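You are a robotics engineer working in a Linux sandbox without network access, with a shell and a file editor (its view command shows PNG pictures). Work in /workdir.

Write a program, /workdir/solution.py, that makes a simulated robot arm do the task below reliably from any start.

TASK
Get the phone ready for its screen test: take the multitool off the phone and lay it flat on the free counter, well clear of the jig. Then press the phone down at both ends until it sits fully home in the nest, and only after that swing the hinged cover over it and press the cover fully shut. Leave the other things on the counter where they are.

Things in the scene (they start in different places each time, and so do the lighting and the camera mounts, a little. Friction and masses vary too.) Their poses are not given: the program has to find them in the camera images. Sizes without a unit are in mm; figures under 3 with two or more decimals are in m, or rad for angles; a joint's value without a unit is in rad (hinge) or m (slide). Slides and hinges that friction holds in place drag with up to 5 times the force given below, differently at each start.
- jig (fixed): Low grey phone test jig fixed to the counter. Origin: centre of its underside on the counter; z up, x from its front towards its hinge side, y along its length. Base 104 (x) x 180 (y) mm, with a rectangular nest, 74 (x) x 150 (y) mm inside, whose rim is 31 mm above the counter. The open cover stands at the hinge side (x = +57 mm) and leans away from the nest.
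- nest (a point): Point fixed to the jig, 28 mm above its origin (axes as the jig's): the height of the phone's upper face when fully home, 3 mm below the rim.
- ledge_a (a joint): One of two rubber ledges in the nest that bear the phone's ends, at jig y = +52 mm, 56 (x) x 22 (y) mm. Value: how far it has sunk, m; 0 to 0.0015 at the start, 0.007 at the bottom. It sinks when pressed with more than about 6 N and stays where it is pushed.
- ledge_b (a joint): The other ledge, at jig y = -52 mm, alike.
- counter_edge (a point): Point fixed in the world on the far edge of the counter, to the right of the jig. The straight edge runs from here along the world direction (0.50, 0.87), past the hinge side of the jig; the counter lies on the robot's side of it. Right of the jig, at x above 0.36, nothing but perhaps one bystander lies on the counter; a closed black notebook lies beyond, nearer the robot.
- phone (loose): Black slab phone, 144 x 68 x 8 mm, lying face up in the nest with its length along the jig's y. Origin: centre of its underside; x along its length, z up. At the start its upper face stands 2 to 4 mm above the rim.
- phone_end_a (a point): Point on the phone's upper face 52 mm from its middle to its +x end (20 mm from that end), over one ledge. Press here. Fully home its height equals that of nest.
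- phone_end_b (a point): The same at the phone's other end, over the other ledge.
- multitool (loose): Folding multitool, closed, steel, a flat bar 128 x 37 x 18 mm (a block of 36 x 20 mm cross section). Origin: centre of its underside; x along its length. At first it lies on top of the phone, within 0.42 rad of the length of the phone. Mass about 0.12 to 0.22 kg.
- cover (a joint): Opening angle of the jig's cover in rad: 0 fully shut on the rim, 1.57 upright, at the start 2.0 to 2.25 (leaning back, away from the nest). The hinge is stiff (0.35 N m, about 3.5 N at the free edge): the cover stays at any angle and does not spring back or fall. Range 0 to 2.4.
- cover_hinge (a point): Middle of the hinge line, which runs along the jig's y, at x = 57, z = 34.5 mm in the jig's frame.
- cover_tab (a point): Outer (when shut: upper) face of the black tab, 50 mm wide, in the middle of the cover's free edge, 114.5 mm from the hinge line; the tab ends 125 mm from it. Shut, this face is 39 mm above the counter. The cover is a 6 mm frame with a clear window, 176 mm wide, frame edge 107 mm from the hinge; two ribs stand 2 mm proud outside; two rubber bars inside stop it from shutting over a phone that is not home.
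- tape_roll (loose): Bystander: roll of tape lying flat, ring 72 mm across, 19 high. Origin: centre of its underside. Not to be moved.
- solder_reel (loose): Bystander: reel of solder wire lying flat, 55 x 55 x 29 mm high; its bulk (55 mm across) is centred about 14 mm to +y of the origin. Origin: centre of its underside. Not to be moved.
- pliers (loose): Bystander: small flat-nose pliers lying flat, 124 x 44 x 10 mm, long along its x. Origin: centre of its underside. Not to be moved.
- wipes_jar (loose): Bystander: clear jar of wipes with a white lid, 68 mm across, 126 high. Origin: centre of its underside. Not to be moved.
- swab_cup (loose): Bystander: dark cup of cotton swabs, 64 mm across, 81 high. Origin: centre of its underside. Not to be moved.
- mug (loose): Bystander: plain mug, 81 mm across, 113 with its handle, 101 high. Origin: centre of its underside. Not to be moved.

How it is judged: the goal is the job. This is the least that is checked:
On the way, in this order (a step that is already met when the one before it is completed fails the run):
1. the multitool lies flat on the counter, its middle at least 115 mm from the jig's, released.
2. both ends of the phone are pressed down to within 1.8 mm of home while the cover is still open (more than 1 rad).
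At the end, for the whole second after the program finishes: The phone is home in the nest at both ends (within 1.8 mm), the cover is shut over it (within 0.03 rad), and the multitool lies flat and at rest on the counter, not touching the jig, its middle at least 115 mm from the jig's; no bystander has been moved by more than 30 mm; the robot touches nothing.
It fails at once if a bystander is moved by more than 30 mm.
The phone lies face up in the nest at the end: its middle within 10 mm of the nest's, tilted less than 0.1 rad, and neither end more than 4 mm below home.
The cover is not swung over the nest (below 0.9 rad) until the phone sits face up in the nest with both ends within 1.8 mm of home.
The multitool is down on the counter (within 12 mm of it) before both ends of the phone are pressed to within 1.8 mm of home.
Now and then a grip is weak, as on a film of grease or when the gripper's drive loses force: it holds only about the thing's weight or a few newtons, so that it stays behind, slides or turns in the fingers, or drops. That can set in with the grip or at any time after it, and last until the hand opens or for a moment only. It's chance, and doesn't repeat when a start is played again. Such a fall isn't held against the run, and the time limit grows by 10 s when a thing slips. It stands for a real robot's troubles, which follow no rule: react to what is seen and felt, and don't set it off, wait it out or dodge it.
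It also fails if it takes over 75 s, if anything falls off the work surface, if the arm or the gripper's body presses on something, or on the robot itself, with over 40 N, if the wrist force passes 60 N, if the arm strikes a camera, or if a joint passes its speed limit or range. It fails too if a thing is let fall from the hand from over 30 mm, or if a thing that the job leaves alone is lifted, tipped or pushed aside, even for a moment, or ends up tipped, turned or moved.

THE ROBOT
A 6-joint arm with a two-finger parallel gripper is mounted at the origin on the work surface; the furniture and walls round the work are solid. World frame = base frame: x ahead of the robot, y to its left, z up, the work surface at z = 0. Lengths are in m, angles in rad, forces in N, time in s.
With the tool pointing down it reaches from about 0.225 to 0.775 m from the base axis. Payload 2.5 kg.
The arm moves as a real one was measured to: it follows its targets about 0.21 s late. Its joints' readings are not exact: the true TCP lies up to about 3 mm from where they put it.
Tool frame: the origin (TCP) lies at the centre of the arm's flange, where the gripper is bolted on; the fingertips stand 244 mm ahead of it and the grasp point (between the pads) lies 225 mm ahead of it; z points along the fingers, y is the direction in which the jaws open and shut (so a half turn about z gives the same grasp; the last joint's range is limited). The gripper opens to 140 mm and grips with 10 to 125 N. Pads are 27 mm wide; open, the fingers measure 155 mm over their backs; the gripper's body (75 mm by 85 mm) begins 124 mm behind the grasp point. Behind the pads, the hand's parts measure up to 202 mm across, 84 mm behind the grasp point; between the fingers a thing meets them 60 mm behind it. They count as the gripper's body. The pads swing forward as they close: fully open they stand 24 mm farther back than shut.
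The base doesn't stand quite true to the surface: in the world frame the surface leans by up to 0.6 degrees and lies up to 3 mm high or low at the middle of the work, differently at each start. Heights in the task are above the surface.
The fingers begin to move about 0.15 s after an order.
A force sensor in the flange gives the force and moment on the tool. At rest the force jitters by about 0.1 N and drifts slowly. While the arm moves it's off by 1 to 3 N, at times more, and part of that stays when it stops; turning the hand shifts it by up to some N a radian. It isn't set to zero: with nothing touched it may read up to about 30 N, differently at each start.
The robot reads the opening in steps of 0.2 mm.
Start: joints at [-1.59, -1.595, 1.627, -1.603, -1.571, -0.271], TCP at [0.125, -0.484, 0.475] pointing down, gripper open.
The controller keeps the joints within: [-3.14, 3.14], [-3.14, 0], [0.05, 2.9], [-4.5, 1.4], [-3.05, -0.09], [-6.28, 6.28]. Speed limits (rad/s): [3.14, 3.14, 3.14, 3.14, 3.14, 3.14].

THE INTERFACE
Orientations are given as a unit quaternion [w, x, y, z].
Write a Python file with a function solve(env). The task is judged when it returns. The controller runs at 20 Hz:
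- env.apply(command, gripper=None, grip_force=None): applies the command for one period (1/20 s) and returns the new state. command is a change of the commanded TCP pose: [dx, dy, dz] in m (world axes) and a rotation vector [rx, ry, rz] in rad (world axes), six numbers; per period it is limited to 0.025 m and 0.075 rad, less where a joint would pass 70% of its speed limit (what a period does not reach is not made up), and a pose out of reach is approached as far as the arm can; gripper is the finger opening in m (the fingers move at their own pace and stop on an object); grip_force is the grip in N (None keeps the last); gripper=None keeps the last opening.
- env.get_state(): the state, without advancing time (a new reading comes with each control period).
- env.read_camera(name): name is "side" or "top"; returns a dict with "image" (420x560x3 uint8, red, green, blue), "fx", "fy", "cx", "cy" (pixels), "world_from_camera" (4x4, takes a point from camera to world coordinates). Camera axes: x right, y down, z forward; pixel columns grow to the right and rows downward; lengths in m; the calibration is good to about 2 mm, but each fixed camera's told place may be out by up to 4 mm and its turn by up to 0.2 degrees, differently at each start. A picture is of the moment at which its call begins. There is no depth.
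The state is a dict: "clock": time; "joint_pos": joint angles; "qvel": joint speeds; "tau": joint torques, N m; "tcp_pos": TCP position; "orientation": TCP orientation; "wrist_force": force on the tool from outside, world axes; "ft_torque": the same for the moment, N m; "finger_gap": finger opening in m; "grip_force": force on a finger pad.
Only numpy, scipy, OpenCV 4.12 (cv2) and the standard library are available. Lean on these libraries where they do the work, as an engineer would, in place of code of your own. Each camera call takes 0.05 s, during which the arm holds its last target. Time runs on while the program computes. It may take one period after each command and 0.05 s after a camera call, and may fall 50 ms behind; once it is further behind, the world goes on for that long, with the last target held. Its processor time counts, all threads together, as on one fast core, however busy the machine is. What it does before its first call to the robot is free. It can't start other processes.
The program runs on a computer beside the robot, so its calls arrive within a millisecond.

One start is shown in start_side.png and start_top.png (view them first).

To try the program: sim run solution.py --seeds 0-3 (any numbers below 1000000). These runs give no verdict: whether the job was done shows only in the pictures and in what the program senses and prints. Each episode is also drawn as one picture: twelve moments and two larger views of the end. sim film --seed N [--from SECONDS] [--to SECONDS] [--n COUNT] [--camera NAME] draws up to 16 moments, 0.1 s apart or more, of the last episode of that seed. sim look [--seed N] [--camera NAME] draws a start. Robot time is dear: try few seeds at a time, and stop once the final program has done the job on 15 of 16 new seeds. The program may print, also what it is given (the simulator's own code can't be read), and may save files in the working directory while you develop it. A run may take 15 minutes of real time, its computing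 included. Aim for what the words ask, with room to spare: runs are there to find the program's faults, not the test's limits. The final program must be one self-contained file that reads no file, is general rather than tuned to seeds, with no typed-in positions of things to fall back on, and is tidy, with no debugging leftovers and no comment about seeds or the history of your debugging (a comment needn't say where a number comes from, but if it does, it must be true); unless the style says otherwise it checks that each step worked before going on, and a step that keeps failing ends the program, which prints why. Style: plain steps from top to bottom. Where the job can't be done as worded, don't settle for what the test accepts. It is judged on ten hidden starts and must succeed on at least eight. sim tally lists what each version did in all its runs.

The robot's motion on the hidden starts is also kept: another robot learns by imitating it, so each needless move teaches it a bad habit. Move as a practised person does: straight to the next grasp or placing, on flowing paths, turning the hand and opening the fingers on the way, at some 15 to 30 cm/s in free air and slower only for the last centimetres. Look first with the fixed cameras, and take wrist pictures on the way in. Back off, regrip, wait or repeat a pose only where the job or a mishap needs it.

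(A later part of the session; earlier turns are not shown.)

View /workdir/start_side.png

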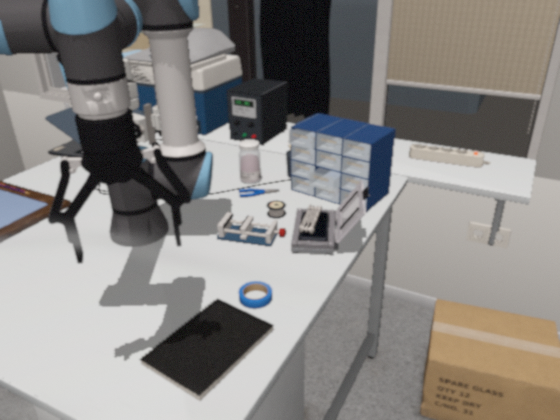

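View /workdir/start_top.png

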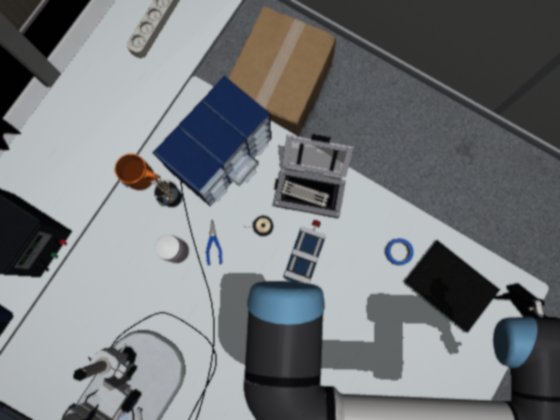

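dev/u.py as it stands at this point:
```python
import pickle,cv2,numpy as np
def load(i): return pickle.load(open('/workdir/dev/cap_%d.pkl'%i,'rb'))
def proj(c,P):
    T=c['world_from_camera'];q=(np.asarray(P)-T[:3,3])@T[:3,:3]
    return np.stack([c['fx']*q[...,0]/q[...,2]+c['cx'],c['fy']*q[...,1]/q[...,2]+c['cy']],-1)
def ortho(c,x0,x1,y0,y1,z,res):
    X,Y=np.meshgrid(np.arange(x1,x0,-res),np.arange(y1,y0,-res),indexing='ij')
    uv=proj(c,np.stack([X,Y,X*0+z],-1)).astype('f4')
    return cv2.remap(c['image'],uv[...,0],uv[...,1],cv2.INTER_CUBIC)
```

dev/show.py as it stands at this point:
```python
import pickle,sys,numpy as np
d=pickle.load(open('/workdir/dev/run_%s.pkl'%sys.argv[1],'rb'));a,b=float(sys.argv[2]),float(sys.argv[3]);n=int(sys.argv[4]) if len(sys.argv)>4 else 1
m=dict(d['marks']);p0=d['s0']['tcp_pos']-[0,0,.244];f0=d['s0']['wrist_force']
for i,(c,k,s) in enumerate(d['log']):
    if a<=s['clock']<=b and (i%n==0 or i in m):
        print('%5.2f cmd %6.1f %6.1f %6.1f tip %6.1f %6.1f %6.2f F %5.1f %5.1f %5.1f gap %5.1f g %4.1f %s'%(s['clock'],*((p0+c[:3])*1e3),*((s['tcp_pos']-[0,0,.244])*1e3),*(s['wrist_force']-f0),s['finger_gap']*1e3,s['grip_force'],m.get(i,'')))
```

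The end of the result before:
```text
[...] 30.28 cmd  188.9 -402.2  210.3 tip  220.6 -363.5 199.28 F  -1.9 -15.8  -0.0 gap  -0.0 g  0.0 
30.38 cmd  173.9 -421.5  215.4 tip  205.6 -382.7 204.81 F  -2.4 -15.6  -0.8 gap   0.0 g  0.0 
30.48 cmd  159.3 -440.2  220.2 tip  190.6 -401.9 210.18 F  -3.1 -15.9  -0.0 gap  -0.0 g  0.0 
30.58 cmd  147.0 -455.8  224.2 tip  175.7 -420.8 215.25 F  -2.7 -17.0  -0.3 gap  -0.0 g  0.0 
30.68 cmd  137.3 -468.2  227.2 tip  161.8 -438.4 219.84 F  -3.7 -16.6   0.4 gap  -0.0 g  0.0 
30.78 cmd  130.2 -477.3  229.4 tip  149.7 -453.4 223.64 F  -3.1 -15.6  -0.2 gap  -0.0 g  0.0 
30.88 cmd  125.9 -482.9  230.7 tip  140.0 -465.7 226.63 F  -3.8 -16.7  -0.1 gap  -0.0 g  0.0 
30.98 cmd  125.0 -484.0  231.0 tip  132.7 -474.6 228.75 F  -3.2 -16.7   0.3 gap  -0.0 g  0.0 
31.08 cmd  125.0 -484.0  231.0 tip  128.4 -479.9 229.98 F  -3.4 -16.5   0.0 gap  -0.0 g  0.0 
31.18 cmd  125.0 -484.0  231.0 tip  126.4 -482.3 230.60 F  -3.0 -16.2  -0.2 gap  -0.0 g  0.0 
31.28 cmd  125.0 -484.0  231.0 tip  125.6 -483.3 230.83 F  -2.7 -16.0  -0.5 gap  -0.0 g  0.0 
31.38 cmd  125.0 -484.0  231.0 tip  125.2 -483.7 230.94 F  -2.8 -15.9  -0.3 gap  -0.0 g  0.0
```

View /workdir/pics/film_15_0.png

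```bash
cd /workdir/dev; python3 - <<'E'
from u import *
d=pickle.load(open('run_0.pkl','rb'))
t=d['pics'][-2][2];s=d['pics'][-1][2]
a=ortho(t,.18,.58,-.35,.05,.019,.0005);b=ortho(s,.18,.58,-.35,.05,.019,.0005)
cv2.imwrite('o.png',np.hstack([a,b])[...,::-1])
E
python3 show.py 0 8.1 8.6;python3 show.py 0 14.4 15.8; cd ..; sim film --seed 0 --from 2.6 --to 4.6 --n 6 --camera side
```

View /workdir/dev/o.png

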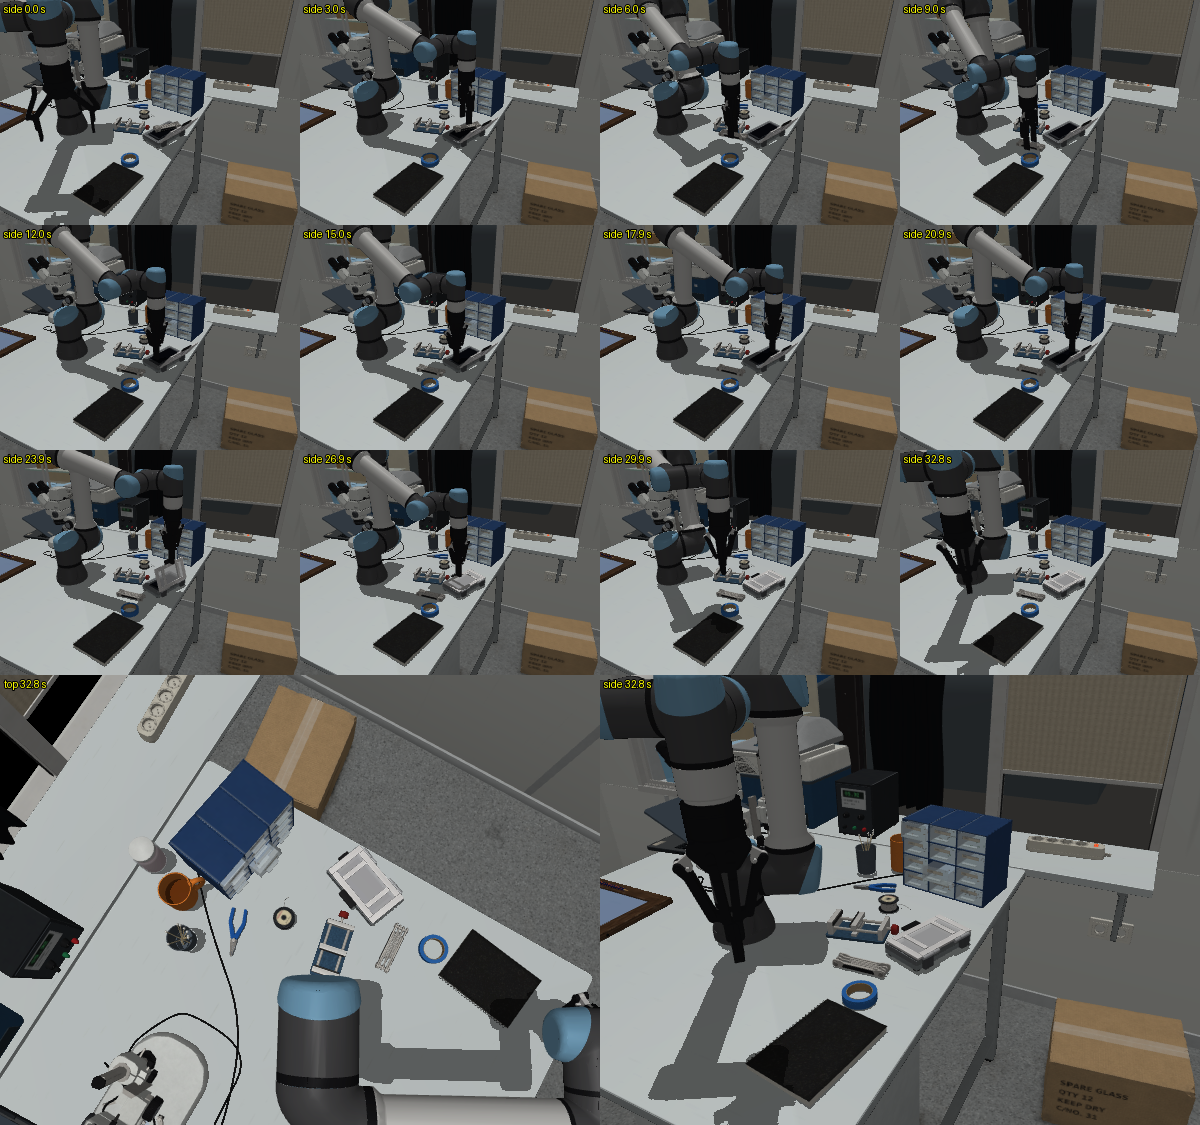

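```text
 8.13 cmd  295.0 -194.0    6.5 tip  295.0 -194.0   8.51 F   3.9 -14.7  -1.6 gap  33.1 g 41.9 
 8.18 cmd  295.0 -194.0    6.0 tip  295.0 -194.0   7.98 F   4.0 -14.7   0.2 gap  33.1 g 42.0 
 8.23 cmd  295.0 -194.0    5.5 tip  295.0 -194.0   7.55 F   3.8 -13.9   4.4 gap  33.1 g 42.4 
 8.28 cmd  295.0 -194.0    5.5 tip  295.0 -194.0   7.17 F   1.6 -10.8  16.4 gap  33.1 g 43.5 touched
 8.33 cmd  295.0 -194.0    5.5 tip  295.1 -194.2   7.12 F   0.5 -11.0  24.9 gap  33.1 g 44.2 
 8.38 cmd  295.0 -194.0    5.5 tip  295.2 -194.3   7.08 F  -1.0  -9.3  30.9 gap  33.1 g 44.7 
 8.43 cmd  295.0 -194.0    5.5 tip  295.2 -194.3   7.03 F  -1.7  -9.0  34.8 gap  33.1 g 45.1 
 8.48 cmd  295.0 -194.0    5.5 tip  295.2 -194.4   7.00 F  -1.8  -8.4  37.3 gap  33.1 g 45.3 
 8.53 cmd  295.0 -194.0    5.5 tip  295.3 -194.4   6.98 F  -2.1  -7.8  38.8 gap  33.1 g 45.4 
 8.58 cmd  295.0 -194.0    5.5 tip  295.3 -194.4   6.99 F  -2.3  -7.5  39.6 gap  33.1 g 45.5 
14.43 cmd  412.8 -158.8   29.5 tip  412.8 -158.8  30.83 F  -4.1 -15.8   8.8 gap  -0.0 g  4.5 
14.48 cmd  412.8 -158.8   29.3 tip  412.8 -158.9  30.60 F  -4.3 -15.5   9.3 gap  -0.0 g  4.5 
14.53 cmd  412.8 -158.8   29.0 tip  412.8 -158.9  30.41 F  -5.6 -14.1  15.4 gap  -0.0 g  7.5 
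14.58 cmd  412.8 -158.8   28.8 tip  412.8 -158.9  30.31 F  -7.3 -12.7  19.5 gap  -0.0 g  9.8 
14.63 cmd  412.8 -158.8   28.5 tip  412.8 -158.8  30.19 F  -9.0 -12.0  24.2 gap  -0.0 g 12.1 
14.68 cmd  412.8 -158.8   28.3 tip  412.8 -158.8  30.13 F -10.6 -10.2  28.8 gap  -0.0 g 14.5 
14.73 cmd  412.8 -158.8   28.0 tip  412.8 -158.8  30.04 F -12.0  -9.1  33.8 gap  -0.0 g 16.9 
14.78 cmd  412.8 -158.8   28.0 tip  412.8 -158.8  29.96 F -13.9  -7.7  38.8 gap  -0.0 g 19.4 hold
14.83 cmd  412.8 -158.8   28.0 tip  412.9 -158.7  29.88 F -15.7  -6.7  43.0 gap  -0.0 g 21.5 
14.88 cmd  412.8 -158.8   28.0 tip  412.8 -158.7  29.79 F -16.7  -5.9  45.8 gap  -0.0 g 23.0 
14.93 cmd  412.8 -158.8   28.0 tip  412.8 -158.7  29.82 F -17.2  -5.4  47.7 gap  -0.0 g 23.9 
14.98 cmd  412.8 -158.8   28.0 tip  412.8 -158.7  29.79 F -17.9  -4.9  49.0 gap  -0.0 g 24.5 
15.03 cmd  412.8 -158.8   28.0 tip  412.8 -158.7  29.79 F -18.0  -4.9  49.9 gap  -0.0 g 24.9 
15.08 cmd  412.8 -158.8   28.0 tip  412.8 -158.7  29.80 F -18.5  -4.4  50.3 gap  -0.0 g 25.2 
15.13 cmd  412.8 -158.8   28.0 tip  412.8 -158.7  29.77 F -18.3  -4.5  50.7 gap  -0.0 g 25.3 
15.18 cmd  412.8 -158.8   28.0 tip  412.8 -158.7  29.80 F -18.6  -4.4  50.8 gap  -0.0 g 25.4 
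15.23 cmd  412.8 -158.8   28.0 tip  412.8 -158.7  29.75 F -18.4  -5.0  50.8 gap  -0.0 g 25.5 
15.28 cmd  412.8 -158.8   28.0 tip  412.8 -158.7  29.76 F -18.4  -4.4  51.0 gap  -0.0 g 25.5 
15.33 cmd  412.8 -158.8   28.0 tip  412.8 -158.7  29.78 F -18.5  -4.4  51.1 gap  -0.0 g 25.5 
15.38 cmd  413.0 -158.7   29.5 tip  412.8 -158.7  29.76 F -18.8  -4.6  50.8 gap  -0.0 g 25.5 
15.43 cmd  413.9 -157.9   32.2 tip  412.8 -158.7  29.84 F -17.2  -5.8  45.4 gap  -0.0 g 22.8 
15.48 cmd  416.4 -155.9   35.3 tip  412.9 -158.6  30.10 F -13.4 -10.5  29.1 gap  -0.0 g 14.6 
15.53 cmd  420.5 -152.7   38.3 tip  413.2 -158.4  30.63 F  -5.6 -19.7   4.7 gap  -0.0 g  2.9 
15.58 cmd  426.0 -148.3   40.8 tip  414.4 -157.5  31.85 F   0.1 -17.2  -0.7 gap  -0.0 g  0.0 
15.63 cmd  432.8 -142.8   43.0 tip  416.5 -155.9  33.70 F   0.0 -17.0  -0.7 gap  -0.0 g  0.0 
15.68 cmd  440.9 -136.3   44.8 tip  419.6 -153.6  35.88 F   0.2 -16.9  -0.5 gap  -0.0 g  0.0 
15.73 cmd  450.0 -129.1   46.1 tip  423.9 -150.2  38.12 F   0.0 -17.1  -0.0 gap  -0.0 g  0.0 
15.78 cmd  458.3 -122.4   46.9 tip  429.4 -146.0  40.29 F  -0.1 -16.7  -0.3 gap  -0.0 g  0.0 
picture: /workdir/pics/part_0_0.png
```

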